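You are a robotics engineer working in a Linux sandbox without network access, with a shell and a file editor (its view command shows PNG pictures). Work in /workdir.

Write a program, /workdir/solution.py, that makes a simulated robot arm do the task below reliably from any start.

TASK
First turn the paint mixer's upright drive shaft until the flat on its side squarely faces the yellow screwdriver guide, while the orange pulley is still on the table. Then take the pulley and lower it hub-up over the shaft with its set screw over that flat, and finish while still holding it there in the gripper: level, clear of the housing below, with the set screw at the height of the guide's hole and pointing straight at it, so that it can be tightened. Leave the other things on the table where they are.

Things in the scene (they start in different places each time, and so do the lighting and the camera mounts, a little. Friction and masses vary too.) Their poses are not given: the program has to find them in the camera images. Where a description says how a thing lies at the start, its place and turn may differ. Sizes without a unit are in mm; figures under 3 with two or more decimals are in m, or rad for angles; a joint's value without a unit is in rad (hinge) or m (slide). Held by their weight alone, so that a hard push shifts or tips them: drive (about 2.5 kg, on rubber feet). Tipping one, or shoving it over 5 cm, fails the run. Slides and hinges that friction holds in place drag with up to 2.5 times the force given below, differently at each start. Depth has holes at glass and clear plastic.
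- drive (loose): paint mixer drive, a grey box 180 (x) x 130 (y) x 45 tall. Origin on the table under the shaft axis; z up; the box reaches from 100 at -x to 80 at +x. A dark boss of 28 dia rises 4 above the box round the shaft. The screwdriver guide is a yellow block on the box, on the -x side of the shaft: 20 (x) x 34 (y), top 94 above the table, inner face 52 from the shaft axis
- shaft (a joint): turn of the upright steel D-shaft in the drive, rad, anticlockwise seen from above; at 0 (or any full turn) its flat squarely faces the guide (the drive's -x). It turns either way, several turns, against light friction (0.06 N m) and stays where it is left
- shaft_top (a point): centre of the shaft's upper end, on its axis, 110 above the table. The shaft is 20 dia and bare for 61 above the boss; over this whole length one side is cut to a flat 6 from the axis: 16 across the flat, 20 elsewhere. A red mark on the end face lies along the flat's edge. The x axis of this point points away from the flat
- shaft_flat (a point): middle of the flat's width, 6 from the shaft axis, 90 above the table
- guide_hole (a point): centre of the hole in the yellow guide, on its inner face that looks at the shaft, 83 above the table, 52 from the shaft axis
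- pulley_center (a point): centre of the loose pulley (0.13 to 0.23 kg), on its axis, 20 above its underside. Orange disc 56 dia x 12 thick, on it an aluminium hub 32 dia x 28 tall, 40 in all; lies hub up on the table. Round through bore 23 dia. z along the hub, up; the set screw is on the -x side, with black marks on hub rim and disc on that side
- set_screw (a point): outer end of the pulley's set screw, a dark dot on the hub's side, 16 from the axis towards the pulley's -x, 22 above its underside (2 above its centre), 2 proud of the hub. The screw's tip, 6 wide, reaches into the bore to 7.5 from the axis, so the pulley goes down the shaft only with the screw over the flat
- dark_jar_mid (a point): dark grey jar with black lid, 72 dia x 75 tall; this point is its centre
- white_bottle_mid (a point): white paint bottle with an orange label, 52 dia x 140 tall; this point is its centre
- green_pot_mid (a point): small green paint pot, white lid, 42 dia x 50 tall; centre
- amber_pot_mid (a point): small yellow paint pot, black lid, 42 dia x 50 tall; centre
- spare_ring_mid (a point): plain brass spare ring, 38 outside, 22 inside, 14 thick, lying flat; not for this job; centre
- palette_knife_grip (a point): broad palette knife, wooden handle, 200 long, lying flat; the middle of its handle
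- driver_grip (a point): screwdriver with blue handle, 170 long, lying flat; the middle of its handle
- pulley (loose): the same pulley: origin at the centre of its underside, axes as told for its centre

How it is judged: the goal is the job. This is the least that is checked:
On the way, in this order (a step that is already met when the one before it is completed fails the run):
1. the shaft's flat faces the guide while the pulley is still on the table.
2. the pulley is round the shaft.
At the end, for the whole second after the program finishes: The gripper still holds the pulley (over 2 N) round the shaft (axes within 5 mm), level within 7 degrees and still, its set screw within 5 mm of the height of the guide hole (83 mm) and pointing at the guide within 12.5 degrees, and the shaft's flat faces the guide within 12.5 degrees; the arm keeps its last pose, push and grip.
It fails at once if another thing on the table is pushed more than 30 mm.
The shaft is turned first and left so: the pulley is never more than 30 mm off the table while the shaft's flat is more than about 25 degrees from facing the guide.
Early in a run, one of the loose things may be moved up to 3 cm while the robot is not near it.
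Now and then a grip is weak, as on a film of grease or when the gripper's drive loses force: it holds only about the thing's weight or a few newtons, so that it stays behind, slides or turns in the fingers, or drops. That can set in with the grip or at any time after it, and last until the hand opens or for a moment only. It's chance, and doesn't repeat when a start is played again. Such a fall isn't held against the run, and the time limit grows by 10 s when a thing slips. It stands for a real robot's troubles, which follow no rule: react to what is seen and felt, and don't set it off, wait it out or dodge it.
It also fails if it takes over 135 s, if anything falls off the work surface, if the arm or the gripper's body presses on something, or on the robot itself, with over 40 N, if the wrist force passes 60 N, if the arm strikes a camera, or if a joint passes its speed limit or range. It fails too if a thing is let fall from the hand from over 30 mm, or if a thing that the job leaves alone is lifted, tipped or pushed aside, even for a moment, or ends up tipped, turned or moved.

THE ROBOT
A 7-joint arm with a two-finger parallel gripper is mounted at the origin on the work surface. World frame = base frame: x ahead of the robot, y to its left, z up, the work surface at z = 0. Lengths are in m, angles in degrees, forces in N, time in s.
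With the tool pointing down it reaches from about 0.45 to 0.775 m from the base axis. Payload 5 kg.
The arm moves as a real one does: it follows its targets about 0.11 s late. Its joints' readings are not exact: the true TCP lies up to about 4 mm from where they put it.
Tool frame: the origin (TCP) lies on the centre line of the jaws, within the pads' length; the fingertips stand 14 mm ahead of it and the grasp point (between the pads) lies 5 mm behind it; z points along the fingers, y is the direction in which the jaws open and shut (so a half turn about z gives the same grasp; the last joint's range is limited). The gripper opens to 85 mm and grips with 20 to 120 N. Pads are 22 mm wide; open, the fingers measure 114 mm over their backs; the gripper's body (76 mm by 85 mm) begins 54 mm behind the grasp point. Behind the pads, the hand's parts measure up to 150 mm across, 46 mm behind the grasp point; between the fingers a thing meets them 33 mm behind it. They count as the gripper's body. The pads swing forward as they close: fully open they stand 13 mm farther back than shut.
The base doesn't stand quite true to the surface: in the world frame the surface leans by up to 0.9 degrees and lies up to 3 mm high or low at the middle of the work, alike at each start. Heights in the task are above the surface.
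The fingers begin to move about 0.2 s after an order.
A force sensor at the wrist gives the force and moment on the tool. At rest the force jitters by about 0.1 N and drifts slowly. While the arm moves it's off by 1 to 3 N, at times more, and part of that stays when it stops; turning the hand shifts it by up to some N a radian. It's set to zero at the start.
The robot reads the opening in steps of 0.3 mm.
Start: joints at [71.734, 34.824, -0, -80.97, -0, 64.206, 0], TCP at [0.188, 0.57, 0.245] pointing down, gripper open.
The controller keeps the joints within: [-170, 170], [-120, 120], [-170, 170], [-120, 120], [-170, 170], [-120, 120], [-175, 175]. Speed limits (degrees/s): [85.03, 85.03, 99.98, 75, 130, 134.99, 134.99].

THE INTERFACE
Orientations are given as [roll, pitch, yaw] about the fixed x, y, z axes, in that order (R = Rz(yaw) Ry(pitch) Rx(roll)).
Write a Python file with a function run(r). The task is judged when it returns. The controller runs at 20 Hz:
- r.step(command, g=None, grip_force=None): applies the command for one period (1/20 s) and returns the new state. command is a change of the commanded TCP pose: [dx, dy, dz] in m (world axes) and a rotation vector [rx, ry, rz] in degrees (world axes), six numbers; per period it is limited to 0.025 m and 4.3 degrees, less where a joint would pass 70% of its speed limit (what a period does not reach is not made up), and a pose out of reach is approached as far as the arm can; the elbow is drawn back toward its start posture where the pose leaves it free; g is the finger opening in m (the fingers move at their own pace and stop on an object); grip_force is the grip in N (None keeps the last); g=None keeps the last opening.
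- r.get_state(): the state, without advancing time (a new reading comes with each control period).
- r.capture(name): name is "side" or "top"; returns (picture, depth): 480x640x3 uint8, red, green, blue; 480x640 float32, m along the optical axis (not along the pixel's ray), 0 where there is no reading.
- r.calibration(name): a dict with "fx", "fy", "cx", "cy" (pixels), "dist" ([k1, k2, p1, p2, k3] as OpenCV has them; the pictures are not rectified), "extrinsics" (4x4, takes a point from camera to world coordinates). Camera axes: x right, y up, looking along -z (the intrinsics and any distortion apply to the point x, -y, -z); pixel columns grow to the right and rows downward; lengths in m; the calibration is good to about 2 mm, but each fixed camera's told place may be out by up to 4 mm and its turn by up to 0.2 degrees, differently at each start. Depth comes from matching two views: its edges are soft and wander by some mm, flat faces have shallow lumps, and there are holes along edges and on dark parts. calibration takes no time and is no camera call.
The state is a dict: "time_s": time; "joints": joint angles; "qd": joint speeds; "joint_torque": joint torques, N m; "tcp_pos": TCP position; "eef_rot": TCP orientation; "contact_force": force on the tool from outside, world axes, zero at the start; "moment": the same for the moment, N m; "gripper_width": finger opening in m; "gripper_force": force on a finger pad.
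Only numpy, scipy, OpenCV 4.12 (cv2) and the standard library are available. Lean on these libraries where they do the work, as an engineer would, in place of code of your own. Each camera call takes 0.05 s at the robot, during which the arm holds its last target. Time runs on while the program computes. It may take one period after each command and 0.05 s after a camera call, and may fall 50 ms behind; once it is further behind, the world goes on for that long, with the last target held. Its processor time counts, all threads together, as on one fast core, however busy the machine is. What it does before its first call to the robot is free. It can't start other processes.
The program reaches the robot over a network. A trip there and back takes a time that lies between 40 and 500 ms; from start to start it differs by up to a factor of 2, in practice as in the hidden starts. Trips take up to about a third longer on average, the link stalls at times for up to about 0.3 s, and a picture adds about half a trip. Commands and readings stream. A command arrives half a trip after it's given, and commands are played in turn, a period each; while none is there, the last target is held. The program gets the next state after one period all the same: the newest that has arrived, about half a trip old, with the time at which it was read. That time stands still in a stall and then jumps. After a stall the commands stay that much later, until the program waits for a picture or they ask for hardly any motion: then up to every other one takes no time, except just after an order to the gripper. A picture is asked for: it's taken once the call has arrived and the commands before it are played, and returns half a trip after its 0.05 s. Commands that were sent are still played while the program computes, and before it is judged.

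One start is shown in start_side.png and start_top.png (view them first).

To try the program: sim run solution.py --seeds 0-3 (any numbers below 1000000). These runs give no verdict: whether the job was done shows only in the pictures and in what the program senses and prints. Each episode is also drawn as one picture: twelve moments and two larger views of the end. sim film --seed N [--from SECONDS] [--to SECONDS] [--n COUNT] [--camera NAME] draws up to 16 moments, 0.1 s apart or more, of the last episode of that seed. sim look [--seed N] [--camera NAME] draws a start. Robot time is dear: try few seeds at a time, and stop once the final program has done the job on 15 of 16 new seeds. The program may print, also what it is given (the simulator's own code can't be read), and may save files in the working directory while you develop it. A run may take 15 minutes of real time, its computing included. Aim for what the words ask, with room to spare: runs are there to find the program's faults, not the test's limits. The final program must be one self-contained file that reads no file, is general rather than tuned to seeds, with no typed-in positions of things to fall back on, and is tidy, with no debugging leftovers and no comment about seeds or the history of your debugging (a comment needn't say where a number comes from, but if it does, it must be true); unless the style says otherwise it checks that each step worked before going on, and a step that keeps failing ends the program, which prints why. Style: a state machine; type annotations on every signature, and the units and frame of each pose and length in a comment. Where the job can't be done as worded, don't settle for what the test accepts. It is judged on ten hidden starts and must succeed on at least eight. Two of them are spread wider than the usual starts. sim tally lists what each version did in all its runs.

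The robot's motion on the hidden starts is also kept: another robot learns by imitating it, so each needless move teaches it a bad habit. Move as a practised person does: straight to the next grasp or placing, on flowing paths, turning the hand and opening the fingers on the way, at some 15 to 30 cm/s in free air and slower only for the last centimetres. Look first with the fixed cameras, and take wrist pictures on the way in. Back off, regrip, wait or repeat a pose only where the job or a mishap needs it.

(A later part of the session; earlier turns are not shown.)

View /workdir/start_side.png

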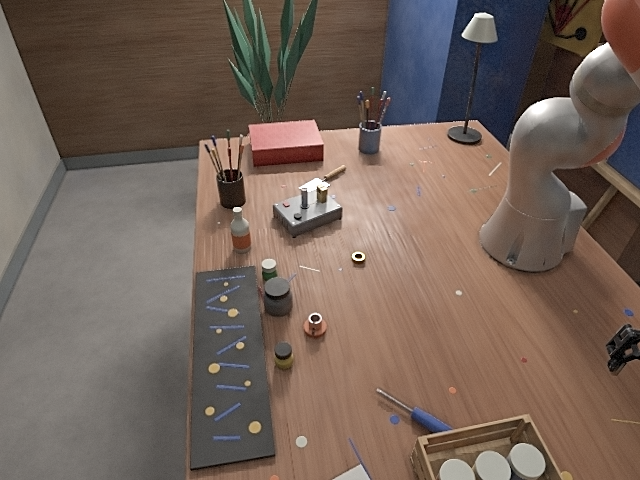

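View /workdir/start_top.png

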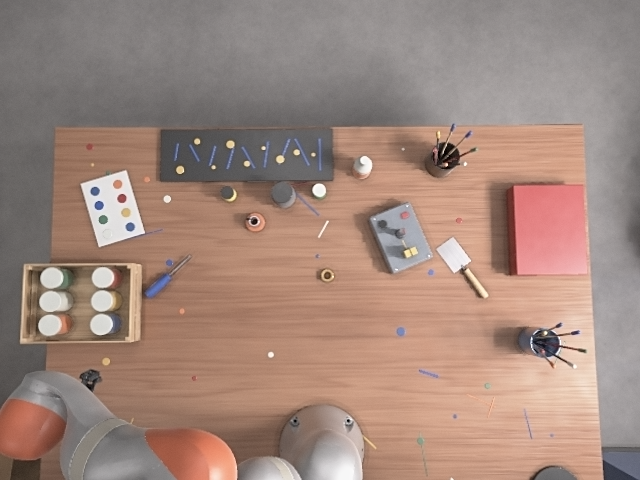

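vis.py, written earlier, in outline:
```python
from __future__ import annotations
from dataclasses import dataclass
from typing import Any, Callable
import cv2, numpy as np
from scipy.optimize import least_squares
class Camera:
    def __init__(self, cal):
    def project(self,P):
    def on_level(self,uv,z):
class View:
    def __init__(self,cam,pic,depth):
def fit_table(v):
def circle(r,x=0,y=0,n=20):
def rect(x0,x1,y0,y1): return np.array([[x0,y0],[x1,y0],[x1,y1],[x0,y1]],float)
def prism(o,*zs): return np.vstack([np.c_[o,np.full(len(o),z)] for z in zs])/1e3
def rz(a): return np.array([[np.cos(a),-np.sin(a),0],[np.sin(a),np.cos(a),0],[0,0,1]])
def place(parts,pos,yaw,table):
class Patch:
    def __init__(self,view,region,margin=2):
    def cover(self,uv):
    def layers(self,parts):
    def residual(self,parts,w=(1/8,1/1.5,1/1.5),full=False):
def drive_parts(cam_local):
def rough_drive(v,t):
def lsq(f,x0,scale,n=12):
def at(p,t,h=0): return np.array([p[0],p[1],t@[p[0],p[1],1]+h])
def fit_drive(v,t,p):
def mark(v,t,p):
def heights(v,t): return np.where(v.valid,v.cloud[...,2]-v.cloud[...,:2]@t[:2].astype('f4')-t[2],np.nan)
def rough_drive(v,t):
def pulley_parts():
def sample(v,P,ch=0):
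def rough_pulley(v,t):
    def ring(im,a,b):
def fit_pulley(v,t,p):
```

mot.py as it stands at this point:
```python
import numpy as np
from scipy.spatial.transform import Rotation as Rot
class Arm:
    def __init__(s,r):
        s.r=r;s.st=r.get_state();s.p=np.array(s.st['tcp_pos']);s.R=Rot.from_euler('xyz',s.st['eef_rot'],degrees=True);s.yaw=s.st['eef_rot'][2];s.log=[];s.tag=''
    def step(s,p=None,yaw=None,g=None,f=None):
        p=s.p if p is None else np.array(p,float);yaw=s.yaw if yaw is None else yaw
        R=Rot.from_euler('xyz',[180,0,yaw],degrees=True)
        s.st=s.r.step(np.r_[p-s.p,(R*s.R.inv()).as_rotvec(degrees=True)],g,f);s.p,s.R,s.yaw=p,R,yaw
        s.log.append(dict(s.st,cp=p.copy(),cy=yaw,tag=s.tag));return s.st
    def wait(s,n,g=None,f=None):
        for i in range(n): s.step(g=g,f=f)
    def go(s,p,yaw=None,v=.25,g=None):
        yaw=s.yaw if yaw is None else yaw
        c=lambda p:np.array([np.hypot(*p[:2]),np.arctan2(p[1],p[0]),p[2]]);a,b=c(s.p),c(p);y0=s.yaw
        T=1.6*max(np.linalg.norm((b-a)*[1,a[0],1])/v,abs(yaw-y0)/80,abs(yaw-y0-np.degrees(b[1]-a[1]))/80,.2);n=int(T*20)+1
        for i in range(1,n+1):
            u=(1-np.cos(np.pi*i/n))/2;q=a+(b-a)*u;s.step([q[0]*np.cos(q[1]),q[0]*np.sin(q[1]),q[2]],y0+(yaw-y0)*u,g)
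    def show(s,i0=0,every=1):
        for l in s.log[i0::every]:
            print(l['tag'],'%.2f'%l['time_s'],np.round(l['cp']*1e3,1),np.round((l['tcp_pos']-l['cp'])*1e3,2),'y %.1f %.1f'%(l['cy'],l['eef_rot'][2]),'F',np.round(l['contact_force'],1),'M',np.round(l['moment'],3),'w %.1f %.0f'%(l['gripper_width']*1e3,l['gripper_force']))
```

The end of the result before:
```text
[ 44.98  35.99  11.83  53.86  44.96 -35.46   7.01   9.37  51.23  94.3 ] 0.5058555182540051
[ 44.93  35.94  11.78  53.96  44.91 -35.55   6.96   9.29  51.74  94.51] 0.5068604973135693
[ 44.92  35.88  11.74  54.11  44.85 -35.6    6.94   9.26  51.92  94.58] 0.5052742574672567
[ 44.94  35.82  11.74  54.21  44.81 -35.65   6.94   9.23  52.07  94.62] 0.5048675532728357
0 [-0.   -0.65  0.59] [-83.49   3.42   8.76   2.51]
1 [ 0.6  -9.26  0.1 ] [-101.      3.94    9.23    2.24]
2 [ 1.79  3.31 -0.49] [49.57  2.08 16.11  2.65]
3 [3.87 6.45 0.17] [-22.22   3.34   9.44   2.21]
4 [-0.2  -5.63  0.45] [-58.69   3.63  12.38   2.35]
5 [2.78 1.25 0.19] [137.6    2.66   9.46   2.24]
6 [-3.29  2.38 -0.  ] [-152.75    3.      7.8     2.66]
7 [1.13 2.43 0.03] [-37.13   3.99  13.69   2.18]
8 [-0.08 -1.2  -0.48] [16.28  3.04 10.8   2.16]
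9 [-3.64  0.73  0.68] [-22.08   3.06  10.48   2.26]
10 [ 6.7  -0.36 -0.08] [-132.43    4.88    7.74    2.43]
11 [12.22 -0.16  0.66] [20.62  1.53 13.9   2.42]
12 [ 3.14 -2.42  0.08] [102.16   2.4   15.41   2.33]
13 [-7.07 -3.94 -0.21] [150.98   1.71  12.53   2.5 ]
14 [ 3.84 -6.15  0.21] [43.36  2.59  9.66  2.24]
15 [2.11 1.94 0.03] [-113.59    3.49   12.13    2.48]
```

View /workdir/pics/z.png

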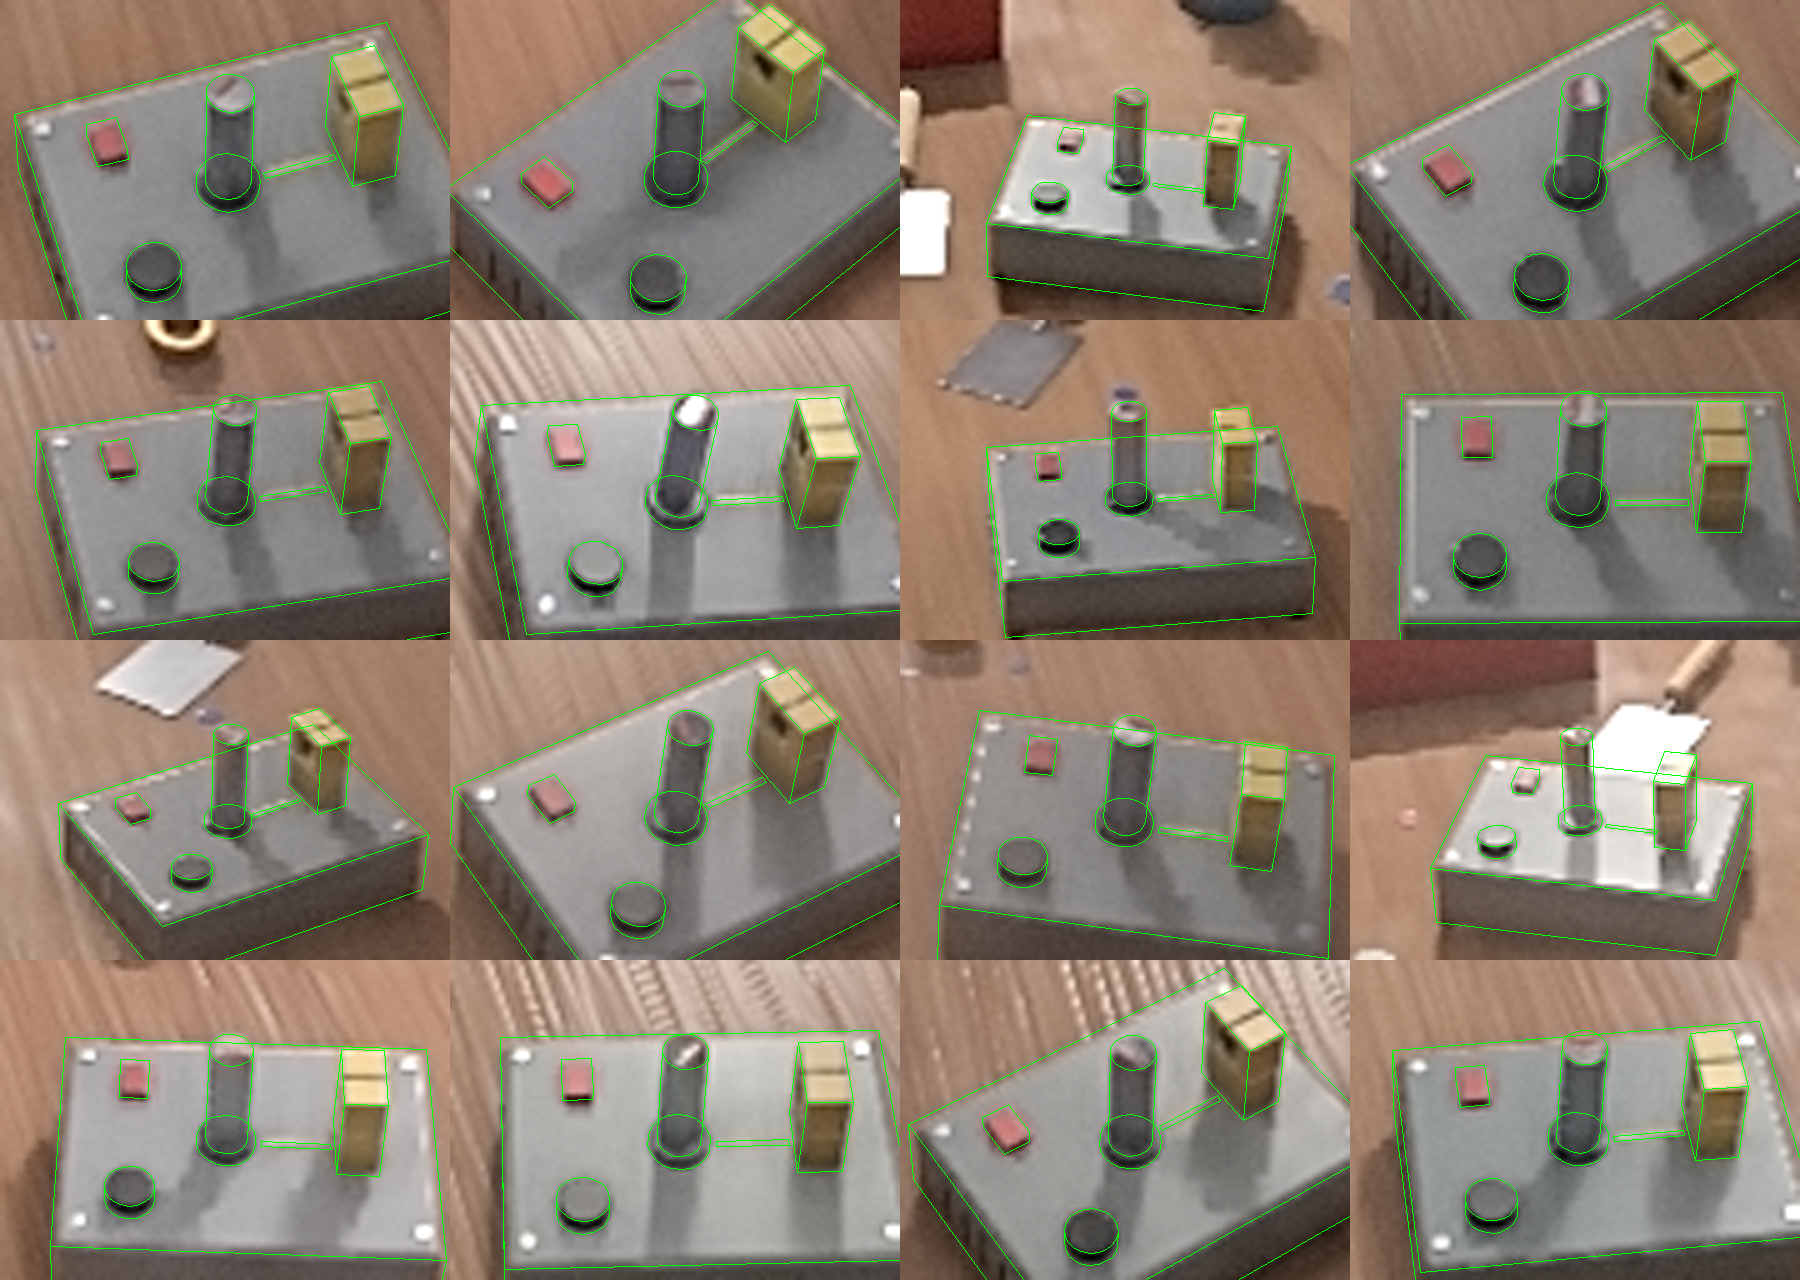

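```bash
cd /workdir; cat >> vis.py <<'E'
KNOB=circle(12,45,36);BUTTON=rect(38,52,-45,-27);BOX=rect(-100,80,-65,65)
def drive_parts(cl):
    g=[prism(GUIDE[[i,(i+1)%4]],45,94) for i,n in enumerate([(0,-1),(1,0),(0,1),(-1,0)]) if (cl[:2]-GUIDE[i]/1e3)@n>.05]
    return [prism(BOX,3,45),prism(BOX,45),prism(rect(-50,-17,-1.5,1.5),45),prism(KNOB,45,54),prism(KNOB,54),prism(BUTTON,45,52)]+g+[prism(GUIDE,94),prism(circle(14),45,49),prism(circle(10),49,110),prism(circle(10),110)]
def fit_drive(v,t,p):
    parts=drive_parts(rz(-p[2])@(v.cam.origin-at(p,t)))
    for it in range(2):
        pa=Patch(v,place(parts[2:],at(p,t),p[2],t),3)
        p,c=lsq(lambda q:pa.residual(place(parts,at(q,t),q[2],t)),p,np.array([.001,.001,.015]),8)
    return p,c,pa,parts
def flat_scores(v,t,p,kb=0.,x0=-6,x1=-3):
    parts=place(drive_parts(rz(-p[2])@(v.cam.origin-at(p,t))),at(p,t),p[2],t)
    pa=Patch(v,parts[-1:],4)
    A=cv2.GaussianBlur(pa.layers(parts),(0,0),SC)[pa.mask].astype(float)
    N=np.eye(len(A))-A@np.linalg.solve(A.T@A+1e-2*np.eye(A.shape[1]),A.T)
    b=N@(pa.img[...,1]+kb*pa.img[...,2])[pa.mask];an=np.radians(np.arange(0,360,5));out=[]
    for a in an:
        m=place([prism(rect(-x1,-x0,-7,7),110)],at(p,t),a,t)[0]
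        m=N@cv2.GaussianBlur(pa.cover(v.cam.project(m)),(0,0),SC)[pa.mask]
        out.append(m@b/np.linalg.norm(m))
    out=np.array(out);return np.degrees(an),out,np.sqrt(max(b@b-out.max()**2,0)/len(b))
E
cat > v.py <<'E'
from vis import *
import vis,pickle,time
np.set_printoptions(suppress=True,linewidth=200,precision=2)
for k in range(16):
    d=pickle.load(open(f'data/p{k}.pkl','rb'))
    ct,cs=Camera(d['top_cal']),Camera(d['side_cal'])
    v=View(ct,*d['top'][0]);s=View(cs,*d['side'][0]);t=fit_table(v);ts=fit_table(s)
    p=fit_drive(v,t,rough_drive(v,t))[0];ps=fit_drive(s,ts,p)[0];ps2=fit_drive(s,ts,rough_drive(s,ts))[0]
    o='%2d tgt %3.0f cen %3.0f '%(k,np.degrees(p[2])+180,mark(v,t,p)[0]%360)
    for e in((v,t,p),(s,ts,ps)):
      for kb in(0,.6,1.2):
        a,sc,n=flat_scores(*e,kb);o+=' %3.0f(%4.1f/%.1f)'%(a[sc.argmax()],sc.max(),n)
      o+=' |'
    print(o,(ps2-ps)*1e3)
E
OPENBLAS_NUM_THREADS=1 python3 v.py
```

```text
 0 tgt 183 cen 277  285(11.7/0.3) 300(10.6/0.2) 305( 9.6/0.4) | 290(19.7/0.7) 300(14.6/0.4) 300( 9.7/0.3) | [-0.01 -0.01 -0.07]
 1 tgt 206 cen 261  260(14.3/0.3) 255(11.9/0.3) 255( 9.5/0.4) | 260(15.6/0.5) 260(14.1/0.4) 260(12.7/0.4) | [-0.01 -0.01  0.12]
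 2 tgt 157 cen  45   20(14.0/0.5)  15(12.7/0.3)  15(11.5/0.3) |  50( 4.6/0.4) 350( 5.2/0.2) 350( 6.9/0.6) | [ 0.01  0.09 -0.42]
 3 tgt 198 cen 336  350(14.1/0.4) 350(11.2/0.4) 350( 8.4/0.5) | 335(20.8/0.4) 335(15.0/0.4) 335( 9.2/0.4) | [-0.   -0.   -0.01]
 4 tgt 178 cen 301  310(18.1/0.3) 310(14.3/0.3) 310(10.6/0.4) | 305(15.0/0.7) 300( 9.3/0.4) 295( 3.6/0.3) | [-0.01  0.03 -0.54]
 5 tgt 168 cen 140  135(10.5/0.3) 135( 8.7/0.3) 150( 7.0/0.4) | 130(16.6/1.3) 130(13.5/1.0) 135(10.4/0.9) | [-0.03 -0.08 -0.77]
 6 tgt 174 cen 211  245(10.4/0.3) 245( 7.4/0.3) 250( 4.4/0.3) | 110(23.0/2.5) 245( 3.2/0.3) 275(27.3/2.6) | [ 0.87 -0.26 -8.92]
 7 tgt 165 cen 321  330(24.2/0.3) 330(20.7/0.3) 335(17.2/0.4) | 320(20.2/0.5) 320(16.2/0.4) 320(12.2/0.3) | [ 0.45 -0.07 -1.99]
 8 tgt 197 cen  14    5(14.3/0.3)  10(13.4/0.2)  10(12.4/0.4) |  60( 8.0/2.6) 350( 8.0/0.5)   0(10.9/2.0) | [-0.02  0.04  2.12]
 9 tgt 196 cen 337  340(15.2/0.3) 340(12.7/0.3) 340(10.3/0.3) | 355(19.6/0.5) 350(14.2/0.4) 335( 9.0/0.4) | [ 0.   -0.02 -0.18]
10 tgt 160 cen 229  220(11.0/0.4) 240( 8.5/0.2) 250( 6.3/0.3) | 225(15.0/0.6) 225( 9.3/0.4) 220( 3.7/0.3) | [ 0.01 -0.03  0.45]
11 tgt 154 cen  10  355(11.1/0.4) 355( 9.1/0.3) 355( 7.0/0.3) | 335(26.5/5.8) 335(14.3/2.9) 285( 2.8/0.5) | [-0.01 -0.02 -0.38]
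12 tgt 162 cen 102  105(13.4/0.4) 105(12.2/0.4) 105(11.0/0.4) |  85(14.9/0.6)  85(11.8/0.4)  80( 8.8/0.4) | [ 0.3  -0.32 -3.59]
13 tgt 166 cen 156  130( 9.5/0.3) 130( 8.8/0.3) 130( 8.1/0.3) | 150(15.0/0.5) 150(11.8/0.4) 155( 8.7/0.4) | [0.03 0.06 2.68]
14 tgt 201 cen  40   40(10.4/0.3)  25( 7.2/0.3)   0( 4.8/0.3) |  30(15.7/0.5)  30(12.5/0.4)  30( 9.3/0.5) | [-0.02 -0.01  0.21]
15 tgt 173 cen 248  255(12.6/0.3) 255(10.4/0.3) 255( 8.3/0.3) | 255(24.6/0.6) 260(17.5/0.4) 265(10.4/0.3) | [ 0.04  0.   -1.13]
```

```bash
cd /workdir; cat > e2.py <<'E'
import sys;sys.path.insert(0,'/workdir')
from vis import *
from mot import *
import pickle,os
np.set_printoptions(suppress=True,linewidth=200,precision=3)
wrap=lambda a:(a+180)%360-180
U=lambda a:np.array([np.cos(np.radians(a)),np.sin(np.radians(a))])
def run(r):
    rec={'cal':{n:r.calibration(n) for n in('top','side')},'pics':[]};a=Arm(r)
    C={n:Camera(r.calibration(n)) for n in('top','side')}
    def look(n,tag):
        c=r.capture(n);rec['pics'].append((n,tag,c,a.p.copy(),a.yaw));return View(C[n],*c)
    try:
        v=look('top','0');t=fit_table(v);s=look('side','0');ts=fit_table(s)
        p=fit_drive(v,t,rough_drive(v,t))[0];ps=fit_drive(s,ts,p)[0];tm=(t+ts)/2
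        an,s1,n1=flat_scores(v,t,p,.6);_,s2,n2=flat_scores(s,ts,ps,.6)
        sc=np.maximum(s1,0)**2/(n1**2+.09)+np.maximum(s2,0)**2/(n2**2+.09);fl=an[sc.argmax()]+25
        S=at((p+ps)/2,tm,.106);az=np.degrees(np.arctan2(p[1],p[0]));tg=np.degrees(p[2])+180;D=wrap(tg-fl)
        yaw=min((fl+90+180*k for k in range(-4,4)),key=lambda y:abs(y+D/2-az))
        a.tag='go';a.go(S+[0,0,.028],yaw,g=.05);a.wait(3)
        s=look('side','hover');ps2=fit_drive(s,ts,rough_drive(s,ts))[0];print('moved',(ps2-ps)*1e3);S[:2]+=(ps2-ps)[:2]
        a.go(S+[0,0,.028]);S[:2]-=.002*U(fl);a.go(S,v=.1);a.wait(12)
        i0=len(a.log)-2;a.tag='close';F0=a.st['contact_force'].copy();K=np.array([25e3,25e3,80e3])
        eq=lambda:a.st['tcp_pos']+(a.st['contact_force']-F0-[0,0,3])/K
        a.wait(10,0,20)
        for i in range(30): a.step(a.p+.4*(eq()-a.p) if a.st['gripper_force']>2 else None)
        a.tag='hard'
        for i in range(30): a.step(a.p+.4*(eq()-a.p),g=0,f=100)
        a.tag='turn';y0=a.yaw;x=np.r_[eq()[:2]+.002*U(fl),-.002,0];Hf=lambda y:np.c_[np.eye(2),U(fl+y-y0),U(fl+y-y0+90)]
        P=np.diag([5e-3,5e-3,1e-3,4e-3])**2;w=0;done=0;i=0
        while done<16:
            H=Hf(y0+wrap(a.st['eef_rot'][2]-y0-D/2)+D/2);P+=np.diag([3e-5]*4)**2
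            G=P@H.T@np.linalg.inv(H@P@H.T+np.eye(2)*1.5e-4**2);x=x+G@(eq()[:2]-H@x);P=P-G@H@P
            rem=abs(y0+D-a.yaw);w=min(10+45*(i/20)**2,70,np.sqrt(2*150*rem),rem*20);i+=1
            y=a.yaw+np.sign(D)*w/20;done+=rem<.01
            a.step(np.r_[a.p[:2]+np.clip(Hf(y)@x-a.p[:2],-5e-4,5e-4),a.p[2]+.3*(eq()[2]-a.p[2])],y)
        print('axis',x*1e3,np.sqrt(np.diag(P))*1e3,'top',p[:2]*1e3,'side',ps[:2]*1e3,'D',D)
        a.tag='open';a.wait(6,.05);v=look('top','open');s=look('side','open');print('moved',(fit_drive(s,ts,ps2)[0]-ps2)*1e3)
        a.show(i0,4)
        q=fit_pulley(v,t,rough_pulley(v,t)[0])[0];an,o=screw_score(v,t,q);sd=np.degrees(an[sum(o).argmax()])
        off=x[:2]-(p+ps2-ps)[:2];Q=at(q+off,tm,.034);az=np.degrees(np.arctan2(q[1],q[0]));yaw=az+wrap(sd-180-az)
        a.tag='p';a.go(a.p+[0,0,.05]);a.go(Q+[0,0,.1],yaw,g=.06);a.go(Q,v=.15);a.wait(4);look('side','pg');i0=len(a.log)-1;a.wait(20,0,20);look('side','pc');look('top','pc')
        a.go(Q+[0,0,.12]);T=at(x,tm,.11+.034);a.go(T+[0,0,.022],tg-180);a.wait(4);look('side','h22');a.go(T+[0,0,.006]);a.wait(4);look('side','h6');a.wait(5);a.show(i0,10)
        a.tag='ins';i0=len(a.log)-1;F0=a.st['contact_force'].copy()
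        a.go(a.p+np.r_[.004*U(tg),0])
        while a.st['contact_force'][2]-F0[2]<40 and a.p[2]>T[2]-.005: a.step(a.p-[0,0,.00005])
        look('side','blocked');a.go(T+[0,0,.006]);a.wait(12);look('side','h6b');a.show(i0,6)
    finally:
        rec['log']=a.log;pickle.dump(rec,open('/workdir/data/e2_%d.pkl'%len([f for f in os.listdir('/workdir/data') if f[:2]=='e2']),'wb'))
E
sim run e2.py --seeds 11-11
```

```text
seed 11: ran (49.74 s, 0.28 s of it while the program computed)
  peaks (forces smoothed over 0.04 s; joint_speed as a share of its limit): {'wrist_N': 14.19, 'joint_speed': 0.48}
  printed:
    moved [  5.089 -21.405   7.455]
    axis [ 562.48  -339.321   -2.022    2.14 ] [0.157 0.156 0.157 0.157] top [ 551.76  -314.986] side [ 563.81  -316.291] D 138.58100135101114
    moved [ 2.363  0.111 -5.367]
    go 10.35 [ 560.9 -337.6  105.1] [-0.04  0.13  0.57] y -75.0 -75.0 F [-0.1  1.3 -0.7] M [-0.009  0.009  0.013] w 49.9 0
    close 10.57 [ 560.9 -337.6  105.1] [0.03 0.07 0.05] y -75.0 -75.0 F [-0.1  1.5  0. ] M [-0.011  0.002  0.008] w 49.9 0
    close 10.77 [ 560.9 -337.6  105.1] [-0.01  0.07  0.02] y -75.0 -75.0 F [-0.1  1.5  0.1] M [-0.013  0.006  0.008] w 49.9 0
    close 10.97 [ 560.9 -337.6  105.1] [0.01 0.06 0.03] y -75.0 -75.0 F [-0.1  1.4  0.2] M [-0.013  0.005  0.011] w 49.9 0
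    close 11.12 [ 560.9 -337.6  105.1] [ 0.02  0.04 -0.01] y -75.0 -75.0 F [-0.1  1.4 -0.1] M [-0.009  0.006  0.007] w 43.0 0
    close 11.38 [ 560.4 -337.7  105.2] [ 0.14 -0.08  0.05] y -75.0 -75.0 F [-7.8  0.7  7.9] M [-0.172  1.648 -0.118] w 16.6 22
    close 11.56 [ 560.2 -337.7  105.3] [ 0.3   0.   -0.04] y -75.0 -75.0 F [-7.8  0.7  7.6] M [-0.162  1.653 -0.11 ] w 16.6 22
    close 11.77 [ 560.2 -337.7  105.3] [ 0.32  0.01 -0.03] y -75.0 -75.0 F [-7.2  0.7  7.2] M [-0.169  1.538 -0.115] w 16.6 22
    close 11.97 [ 560.2 -337.8  105.3] [ 0.04 -0.01  0.03] y -75.0 -75.0 F [-1.   0.9  0.8] M [-0.136  0.193 -0.117] w 16.6 21
    close 12.18 [ 560.2 -337.8  105.3] [ 0.   -0.02  0.04] y -75.0 -75.0 F [-0.1  0.8 -0.1] M [-0.156  0.004 -0.122] w 16.6 21
    close 12.32 [ 560.2 -337.8  105.3] [0.01 0.01 0.03] y -75.0 -75.0 F [ 0.   0.8 -0.3] M [-0.152  0.006 -0.118] w 16.6 21
    hard 12.55 [ 560.2 -337.8  105.3] [-0.01  0.04  0.04] y -75.0 -75.0 F [ 0.   1.1 -0.3] M [-0.097  0.006 -0.117] w 16.6 21
    hard 12.76 [ 560.2 -337.7  105.3] [ 0.02 -0.03  0.07] y -75.0 -75.0 F [-0.   1.2 -0.2] M [-0.051  0.011 -0.12 ] w 16.6 21
    hard 12.97 [ 560.2 -337.8  105.4] [ 0.05 -0.04  0.14] y -75.0 -75.0 F [-2.9  1.7  6.2] M [ 0.068  0.561 -0.13 ] w 14.1 98
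    hard 13.11 [ 560.1 -337.8  105.5] [ 0.1   0.02 -0.05] y -75.0 -75.0 F [-2.9  1.5  6.2] M [ 0.027  0.569 -0.124] w 14.1 98
    hard 13.37 [ 560.1 -337.8  105.5] [ 0.15  0.03 -0.06] y -75.0 -75.0 F [-3.   1.5  6.3] M [ 0.002  0.587 -0.122] w 14.1 98
    hard 13.57 [ 560.1 -337.8  105.5] [ 0.04 -0.01 -0.  ] y -75.0 -75.0 F [-1.6  1.4  2.5] M [-0.     0.297 -0.137] w 14.1 98
    hard 13.78 [ 560.1 -337.8  105.6] [0.06 0.04 0.05] y -75.0 -75.0 F [-0.4  1.   0.7] M [-0.079  0.053 -0.138] w 14.1 98
    turn 13.97 [ 560.1 -337.8  105.5] [-0.05 -0.01  0.01] y -74.5 -75.0 F [-0.2  1.2  0.1] M [-0.074  0.028 -0.134] w 14.1 98
    turn 14.18 [ 560.1 -337.9  105.5] [-0.04  0.08  0.03] y -72.3 -75.0 F [-0.1  1.  -0.1] M [-0.092 -0.007 -0.135] w 14.1 98
    turn 14.37 [ 560.1 -338.   105.6] [-0.04  0.2   0.05] y -69.4 -75.0 F [-0.2  1.  -0.5] M [-0.083  0.022 -0.128] w 14.1 98
    turn 14.57 [ 560.2 -338.2  105.5] [-0.1   0.35  0.03] y -64.8 -74.4 F [-0.2  0.6 -0.1] M [-0.116  0.047 -0.143] w 14.1 98
    turn 14.78 [ 560.  -338.5  105.5] [0.02 0.55 0.07] y -58.1 -72.2 F [-1.3  1.   0.5] M [-0.108  0.273 -0.139] w 14.1 98
    turn 14.94 [ 559.8 -338.9  105.5] [0.12 0.81 0.03] y -48.4 -69.7 F [-2.2  1.   0.9] M [-0.134  0.485 -0.142] w 14.1 98
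    turn 15.12 [ 559.6 -339.6  105.5] [0.4  1.48 0.03] y -35.2 -65.8 F [-3.8  0.3  1.6] M [-0.241  0.785 -0.153] w 14.1 98
    turn 15.35 [ 559.6 -340.5  105.5] [ 0.16  1.96 -0.  ] y -21.2 -58.6 F [-4.   0.6  0.7] M [-0.301  0.773 -0.153] w 14.1 98
    turn 15.52 [ 560.  -341.   105.5] [-0.32  2.08  0.01] y -7.2 -50.8 F [-3.1 -0.1 -0.7] M [-0.482  0.56  -0.16 ] w 14.1 98
    turn 15.77 [ 560.5 -341.6  105.4] [-0.95  1.94  0.02] y 6.8 -35.0 F [-0.3 -0.8 -1.6] M [-0.468  0.03  -0.163] w 14.1 98
    turn 15.97 [ 561.1 -342.1  105.4] [-1.44  1.59  0.07] y 20.8 -20.4 F [ 1.4  0.8 -3.3] M [-0.396 -0.227 -0.163] w 14.1 98
    turn 16.18 [ 561.8 -342.2  105.4] [-1.81  1.18 -0.  ] y 34.8 -6.4 F [ 1.2  0.6 -2.4] M [-0.47  -0.287 -0.169] w 14.1 98
    turn 16.34 [ 562.5 -342.3  105.3] [-2.05  0.82  0.07] y 48.8 5.2 F [ 1.2  0.5 -2.5] M [-0.352 -0.263 -0.163] w 14.1 98
    turn 16.56 [ 563.  -342.3  105.3] [-1.92  0.3   0.04] y 59.7 20.4 F [-0.3  0.5 -2.3] M [-0.278 -0.145 -0.158] w 14.1 98
    turn 16.77 [ 563.2 -342.2  105.3] [-1.33  0.03  0.04] y 63.6 35.6 F [-1.1  1.2 -2.1] M [-0.255 -0.201 -0.165] w 14.1 98
    turn 16.97 [ 563.3 -342.2  105.2] [-0.71 -0.1   0.04] y 63.6 48.9 F [-0.6  1.1 -1.8] M [-0.15  -0.235 -0.158] w 14.1 98
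    turn 17.18 [ 563.3 -342.1  105.2] [-0.16 -0.05  0.09] y 63.6 59.8 F [ 0.3  0.3 -1.5] M [-0.047 -0.313 -0.154] w 14.1 98
    turn 17.37 [ 563.3 -342.1  105.2] [0.   0.   0.05] y 63.6 63.4 F [ 0.3  0.9 -1.1] M [-0.095 -0.392 -0.142] w 14.1 98
    turn 17.55 [ 563.3 -342.1  105.2] [0.02 0.02 0.08] y 63.6 63.6 F [-0.   0.4 -0.2] M [-0.158 -0.272 -0.141] w 14.1 98
    open 17.77 [ 563.3 -342.1  105.2] [ 0.02 -0.03  0.13] y 63.6 63.6 F [-0.8  0.4  0.7] M [-0.162 -0.17  -0.139] w 14.1 98
    p 24.80 [560.1 202.   31.8] [ 0.04  0.06 24.99] y 147.0 147.0 F [ 0.5 -0.2  0.3] M [-0.001  0.002 -0.001] w 60.0 0
    p 26.04 [560.1 202.   31.8] [0.02 0.02 0.01] y 147.0 147.0 F [ 0.8  0.4 -0. ] M [-0.005  0.004 -0.007] w 60.0 0
    p 26.53 [560.1 202.   31.8] [0.11 0.07 0.17] y 147.0 147.0 F [1.2 0.4 0.8] M [ 0.042 -0.037 -0.073] w 30.4 20
    p 28.37 [560.1 202.  114.8] [  0.04  -0.02 -82.65] y 147.0 147.0 F [ 0.8  0.1 -2.5] M [-0.004 -0.023 -0.005] w 30.1 23
    p 28.89 [562.  198.2 151.9] [ -1.67   3.89 -36.95] y 145.6 147.0 F [ 0.8 -0.8  1.4] M [-0.001  0.006 -0.006] w 0.0 0
    p 29.38 [580.9 155.3 153.1] [-19.26  43.76  -1.14] y 130.4 145.9 F [ 0.7  0.8 -0.2] M [0.021 0.014 0.002] w 0.0 0
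    p 29.89 [607.7  68.6 155.3] [-27.91  89.58  -2.31] y 101.4 131.4 F [0.5 0.7 0.3] M [ 0.016  0.01  -0.006] w 0.0 0
    p 30.39 [622.9 -48.9 158.2] [-16.15 122.07  -2.95] y 64.2 102.9 F [ 1.3  0.8 -0.2] M [ 0.013 -0.005 -0.004] w 0.0 0
    p 30.89 [ 614.6 -172.1  161.1] [  7.8  134.57  -3.21] y 26.2 67.7 F [0.9 0.3 1. ] M [ 0.044 -0.007  0.   ] w 0.0 0
    p 31.35 [ 589.4 -272.5  163.5] [ 28.35 121.58  -2.94] y -5.0 32.7 F [ 0.7 -0.4  0.8] M [-0.016 -0.014  0.007] w 0.0 0
    p 31.88 [ 566.9 -329.7  164.9] [26.11 68.24 -1.68] y -23.3 -1.5 F [-1.1  0.9 -0.5] M [-0.021 -0.002  0.005] w 0.0 0
    p 32.38 [ 562.5 -339.3  165.2] [ 6.29 13.86 -0.34] y -26.4 -21.9 F [-0.8 -0.2  0.6] M [-0.032  0.006  0.014] w 0.0 0
    p 33.58 [ 562.5 -339.3  149.2] [ 0.13  0.07 15.73] y -26.4 -26.4 F [-0.7  0.7  0.9] M [-0.012  0.004  0.009] w 0.0 0
    p 34.57 [ 562.5 -339.3  149.2] [0.05 0.04 0.04] y -26.4 -26.4 F [-0.7  0.9  0.1] M [-0.007 -0.003  0.012] w 0.0 0
    ins 34.86 [ 559.1 -337.6  149.2] [ 3.46 -1.58  0.01] y -26.4 -26.4 F [-0.7  1.   0.1] M [-0.011 -0.001  0.011] w 0.0 0
    ins 35.17 [ 558.9 -337.5  148.9] [ 3.23 -1.57  0.23] y -26.4 -26.4 F [-0.5  0.9  0. ] M [-0.013 -0.01   0.01 ] w 0.0 0
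    ins 35.44 [ 558.9 -337.5  148.6] [ 0.23 -0.03  0.59] y -26.4 -26.4 F [-0.8  0.9 -0. ] M [-0.     0.008  0.005] w 0.0 0
    ins 35.77 [ 558.9 -337.5  148.3] [0.03 0.05 0.59] y -26.4 -26.4 F [-0.6  0.9  0. ] M [-0.007  0.002  0.009] w 0.0 0
    ins 36.07 [ 558.9 -337.5  148. ] [0.05 0.1  0.56] y -26.4 -26.4 F [-0.6  1.  -0. ] M [-0.009  0.003  0.013] w 0.0 0
    ins 36.35 [ 558.9 -337.5  147.7] [-0.02  0.03  0.58] y -26.4 -26.4 F [-0.6  0.8 -0. ] M [-0.006  0.     0.011] w 0.0 0
    ins 36.66 [ 558.9 -337.5  147.4] [0.04 0.05 0.58] y -26.4 -26.4 F [-0.6  0.8  0. ] M [-0.004 -0.003  0.012] w 0.0 0
    ins 36.96 [ 558.9 -337.5  147.1] [0.03 0.09 0.59] y -26.4 -26.4 F [-0.7  0.8 -0.1] M [-0.008  0.003  0.015] w 0.0 0
    ins 37.27 [ 558.9 -337.5  146.8] [0.07 0.07 0.61] y -26.4 -26.4 F [-0.7  1.  -0.1] M [-0.014 -0.001  0.007] w 0.0 0
    ins 37.56 [ 558.9 -337.5  146.5] [0.05 0.02 0.64] y -26.4 -26.4 F [-0.6  0.9  0. ] M [-0.01  -0.     0.008] w 0.0 0
    ins 37.83 [ 558.9 -337.5  146.2] [0.05 0.04 0.66] y -26.4 -26.4 F [-0.7  0.9 -0.2] M [-0.007 -0.004  0.011] w 0.0 0
    ins 38.17 [ 558.9 -337.5  145.9] [0.04 0.05 0.59] y -26.4 -26.4 F [-0.6  0.9 -0.1] M [-0.009 -0.003  0.012] w 0.0 0
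    ins 38.41 [ 558.9 -337.5  145.6] [0.03 0.08 0.61] y -26.4 -26.4 F [-0.6  0.9  0.1] M [-0.008  0.003  0.01 ] w 0.0 0
    ins 38.77 [ 558.9 -337.5  145.3] [0.06 0.03 0.62] y -26.4 -26.4 F [-0.7  0.9  0.1] M [-0.005 -0.002  0.011] w 0.0 0
    ins 39.06 [ 558.9 -337.5  145. ] [0.02 0.05 0.56] y -26.4 -26.4 F [-0.7  0.8  0.1] M [-0.004 -0.     0.011] w 0.0 0
    ins 39.33 [ 558.9 -337.5  144.7] [0.03 0.06 0.61] y -26.4 -26.4 F [-0.7  0.9  0.2] M [-0.01   0.002  0.009] w 0.0 0
    ins 39.66 [ 558.9 -337.5  144.4] [0.   0.02 0.57] y -26.4 -26.4 F [-0.7  0.9  0.3] M [-0.008 -0.003  0.015] w 0.0 0
    ins 39.97 [ 558.9 -337.5  144.1] [0.05 0.03 0.61] y -26.4 -26.4 F [-0.7  1.   0.1] M [-0.013 -0.002  0.011] w 0.0 0
    ins 40.27 [ 558.9 -337.5  143.8] [0.05 0.06 0.62] y -26.4 -26.4 F [-0.6  1.   0. ] M [-0.009  0.002  0.01 ] w 0.0 0
    ins 40.52 [ 558.9 -337.5  143.5] [0.03 0.08 0.61] y -26.4 -26.4 F [-0.6  1.  -0. ] M [-0.01   0.002  0.01 ] w 0.0 0
    ins 40.86 [ 558.9 -337.5  143.2] [0.02 0.05 0.61] y -26.4 -26.4 F [-0.7  0.9  0.1] M [-0.005 -0.006  0.007] w 0.0 0
    ins 41.17 [ 558.9 -337.5  142.9] [0.07 0.06 0.64] y -26.4 -26.4 F [-0.6  1.   0.1] M [-0.007  0.001  0.006] w 0.0 0
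    ins 41.45 [ 558.9 -337.5  142.6] [0.01 0.02 0.62] y -26.4 -26.4 F [-0.6  0.9  0.1] M [-0.01  -0.009  0.011] w 0.0 0
    ins 41.77 [ 558.9 -337.5  142.3] [0.01 0.03 0.6 ] y -26.4 -26.4 F [-0.7  0.8  0.1] M [-0.011 -0.005  0.007] w 0.0 0
    ins 42.04 [ 558.9 -337.5  142. ] [0.   0.06 0.61] y -26.4 -26.4 F [-0.6  0.9  0.1] M [-0.008 -0.003  0.013] w 0.0 0
    ins 42.35 [ 558.9 -337.5  141.7] [0.06 0.06 0.58] y -26.4 -26.4 F [-0.7  0.8  0.2] M [-0.005 -0.002  0.008] w 0.0 0
    ins 42.65 [ 558.9 -337.5  141.4] [0.02 0.02 0.55] y -26.4 -26.4 F [-0.6  0.7  0.1] M [-0.007 -0.003  0.011] w 0.0 0
    ins 42.95 [ 558.9 -337.5  141.1] [0.03 0.06 0.54] y -26.4 -26.4 F [-0.8  0.8  0.2] M [-0.01   0.004  0.003] w 0.0 0
    ins 43.27 [ 558.9 -337.5  140.8] [0.03 0.06 0.57] y -26.4 -26.4 F [-0.6  0.8  0.1] M [-0.01   0.001  0.005] w 0.0 0
    ins 43.52 [ 558.9 -337.5  140.5] [0.05 0.05 0.59] y -26.4 -26.4 F [-0.5  0.8  0.1] M [-0.012  0.001  0.007] w 0.0 0
    ins 43.84 [ 558.9 -337.5  140.2] [0.02 0.03 0.59] y -26.4 -26.4 F [-0.7  0.7  0.2] M [-0.008 -0.002  0.005] w 0.0 0
    ins 44.16 [ 558.9 -337.5  139.9] [0.05 0.03 0.56] y -26.4 -26.4 F [-0.6  0.8 -0. ] M [-0.013 -0.002  0.   ] w 0.0 0
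    ins 44.47 [ 558.9 -337.5  139.6] [0.04 0.01 0.61] y -26.4 -26.4 F [-0.7  0.8  0.1] M [-0.011  0.004  0.009] w 0.0 0
    ins 44.69 [ 558.9 -337.5  139.3] [0.03 0.04 0.64] y -26.4 -26.4 F [-0.7  0.8  0.3] M [-0.007  0.003 -0.   ] w 0.0 0
    ins 45.05 [ 558.9 -337.5  139. ] [0.02 0.05 0.56] y -26.4 -26.4 F [-0.6  0.8  0. ] M [-0.009 -0.001  0.007] w 0.0 0
    ins 45.37 [ 558.9 -337.5  138.7] [0.   0.07 0.49] y -26.4 -26.4 F [-0.6  0.7  0.2] M [-0.007  0.     0.004] w 0.0 0
    ins 45.62 [ 558.9 -337.5  138.4] [0.04 0.05 0.63] y -26.4 -26.4 F [-0.6  0.8  0. ] M [-0.005  0.003  0.01 ] w 0.0 0
    ins 45.88 [ 558.9 -337.5  138.1] [0.03 0.05 0.64] y -26.4 -26.4 F [-0.7  0.7  0. ] M [-0.01   0.002  0.004] w 0.0 0
    ins 46.93 [ 562.3 -339.2  148.6] [ -3.37   1.76 -10.48] y -26.4 -26.4 F [-0.6  0.7  0.1] M [-0.013  0.002  0.007] w 0.0 0
    ins 47.23 [ 562.5 -339.3  149.2] [-2.76  1.48 -8.5 ] y -26.4 -26.4 F [-0.1  1.2 -0.8] M [-0.003  0.01   0.008] w 0.0 0
    ins 47.52 [ 562.5 -339.3  149.2] [ 0.02  0.06 -0.12] y -26.4 -26.4 F [-0.8  1.1  0.3] M [-0.015 -0.008  0.011] w 0.0 0
seed 11 drawn, picture: /workdir/pics/film_20_11.png
1 run
```

View /workdir/pics/film_20_11.png

```bash
cd /workdir; python3 - <<'E'
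s=open('e2.py').read()
i=s.index("        i0=len(a.log)-2;a.tag='close'");j=s.index("    finally:")
s=s[:i]+'''        K=np.array([25e3,25e3,80e3]);y0=a.yaw;print('fl',fl,'yaw',y0,'az',az)
        def cyc(dy,fs):
            a.go(a.p,y0+dy,g=.032);a.wait(10);F0=a.st['contact_force'].copy();M0=a.st['moment'][2];o='%4d'%dy
            eq=lambda:a.st['tcp_pos']+(a.st['contact_force']-F0-[0,0,3])/K
            for f in fs:
                for i in range(22): a.step(a.p+.4*(eq()-a.p) if a.st['gripper_force']>2 else None,g=0,f=f)
                o+=' | %3.0fN w %.1f Mz %5.2f c %s'%(a.st['gripper_force'],a.st['gripper_width']*1e3,a.st['moment'][2]-M0,np.round(eq()[:2]*1e3,1))
            print(o);a.wait(6,.032);a.go([a.p[0],a.p[1],S[2]])
        for dy in(90,):cyc(dy,(20,40,60,120,20))
        for dy in(0,0,0,0,-10,-20,-20,-30,-10,-10,20,20,20):cyc(dy,(20,60,120))
'''+s[j:]
s=s.replace('+25','').replace("key=lambda y:abs(y+D/2-az)","key=lambda y:abs(y+30-az)").replace("e2_%d","e3_%d").replace("=='e2'","=='e3'")
open('e3.py','w').write(s)
E
sim run e3.py --seeds 7-7
```

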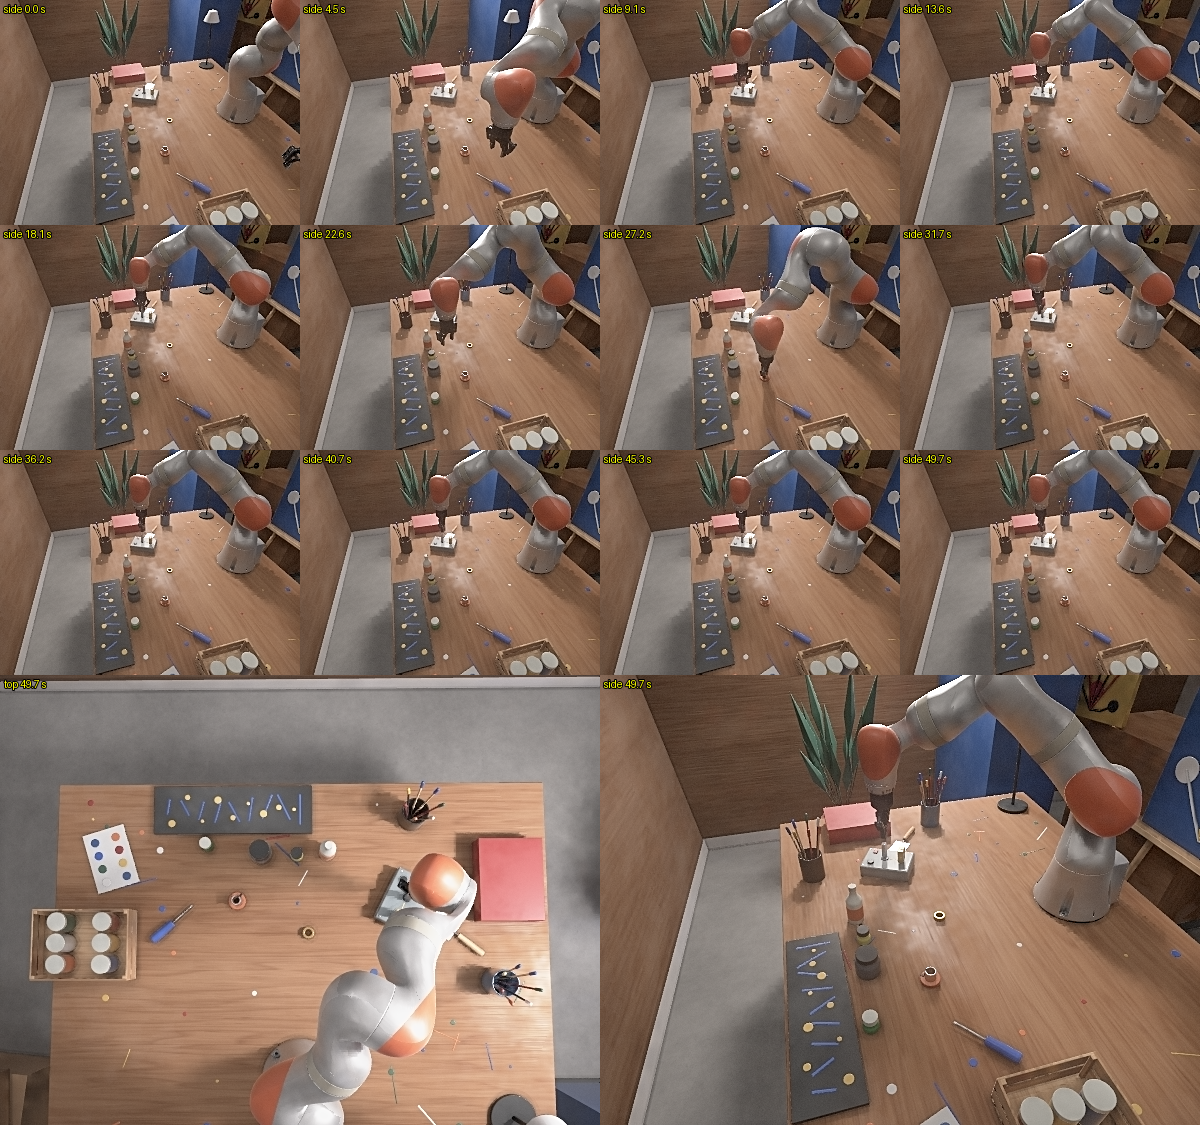

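```text
seed 7: ran (80.97 s, 0.18 s of it while the program computed)
  peaks (forces smoothed over 0.04 s; joint_speed as a share of its limit): {'wrist_N': 13.24, 'joint_speed': 0.48}
  printed:
    moved [  0.743   0.485 -18.663]
    fl 330.0 yaw 60.0 az 24.10807477039908
      90 |  22N w 19.5 Mz -0.03 c [535.5 241.8] |  42N w 18.9 Mz -0.04 c [535.5 241.8] |  61N w 18.4 Mz -0.04 c [535.5 241.7] | 117N w 16.9 Mz -0.04 c [535.5 241.7] | 117N w 16.9 Mz -0.03 c [535.6 241.8]
       0 |  22N w 16.1 Mz  0.11 c [536.  241.6] |  61N w 14.9 Mz  0.10 c [535.9 241.6] | 118N w 13.2 Mz  0.09 c [535.9 241.6]
       0 |  21N w 16.1 Mz  0.11 c [535.9 241.7] |  61N w 14.6 Mz  0.11 c [535.9 241.6] | 119N w 13.2 Mz  0.08 c [535.8 241.6]
       0 |  22N w 15.8 Mz  0.11 c [535.8 241.6] |  61N w 14.6 Mz  0.09 c [535.8 241.5] | 119N w 13.2 Mz  0.08 c [535.9 241.6]
       0 |  22N w 15.8 Mz  0.10 c [535.8 241.6] |  61N w 14.6 Mz  0.10 c [535.8 241.6] | 119N w 13.2 Mz  0.09 c [535.8 241.6]
     -10 |  23N w 16.9 Mz  0.11 c [536.1 241.4] |  59N w 15.5 Mz  0.11 c [536.1 241.5] | 117N w 13.8 Mz  0.10 c [536.  241.6]
     -20 |  21N w 17.8 Mz  0.10 c [536.2 241.2] |  58N w 16.4 Mz  0.10 c [536.2 241.3] | 117N w 14.3 Mz  0.10 c [536.  241.4]
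     -20 |  21N w 17.8 Mz  0.10 c [536.2 241.3] |  58N w 16.1 Mz  0.11 c [536.2 241.3] | 117N w 14.3 Mz  0.11 c [536.1 241.4]
     -30 |  22N w 18.4 Mz  0.10 c [536.3 241.1] |  59N w 16.9 Mz  0.11 c [536.2 241.2] | 117N w 15.2 Mz  0.11 c [536.2 241.4]
     -10 |  22N w 16.4 Mz  0.10 c [535.8 241.7] |  60N w 14.9 Mz  0.11 c [535.7 241.7] | 118N w 13.2 Mz  0.09 c [535.7 241.7]
     -10 |  21N w 16.1 Mz  0.10 c [535.7 241.7] |  60N w 14.9 Mz  0.10 c [535.7 241.8] | 118N w 13.2 Mz  0.09 c [535.7 241.8]
      20 |  23N w 18.1 Mz -0.11 c [536.3 241.7] |  59N w 16.9 Mz -0.11 c [536.3 241.7] | 117N w 14.9 Mz -0.11 c [536.1 241.7]
      20 |  22N w 18.1 Mz -0.09 c [536.2 241.7] |  59N w 16.6 Mz -0.11 c [536.1 241.6] | 117N w 14.9 Mz -0.11 c [535.9 241.7]
      20 |  22N w 18.1 Mz -0.09 c [536.  241.6] |  59N w 16.6 Mz -0.10 c [535.9 241.5] | 117N w 14.6 Mz -0.11 c [535.8 241.6]
seed 7 drawn, picture: /workdir/pics/film_21_7.png
1 run
```

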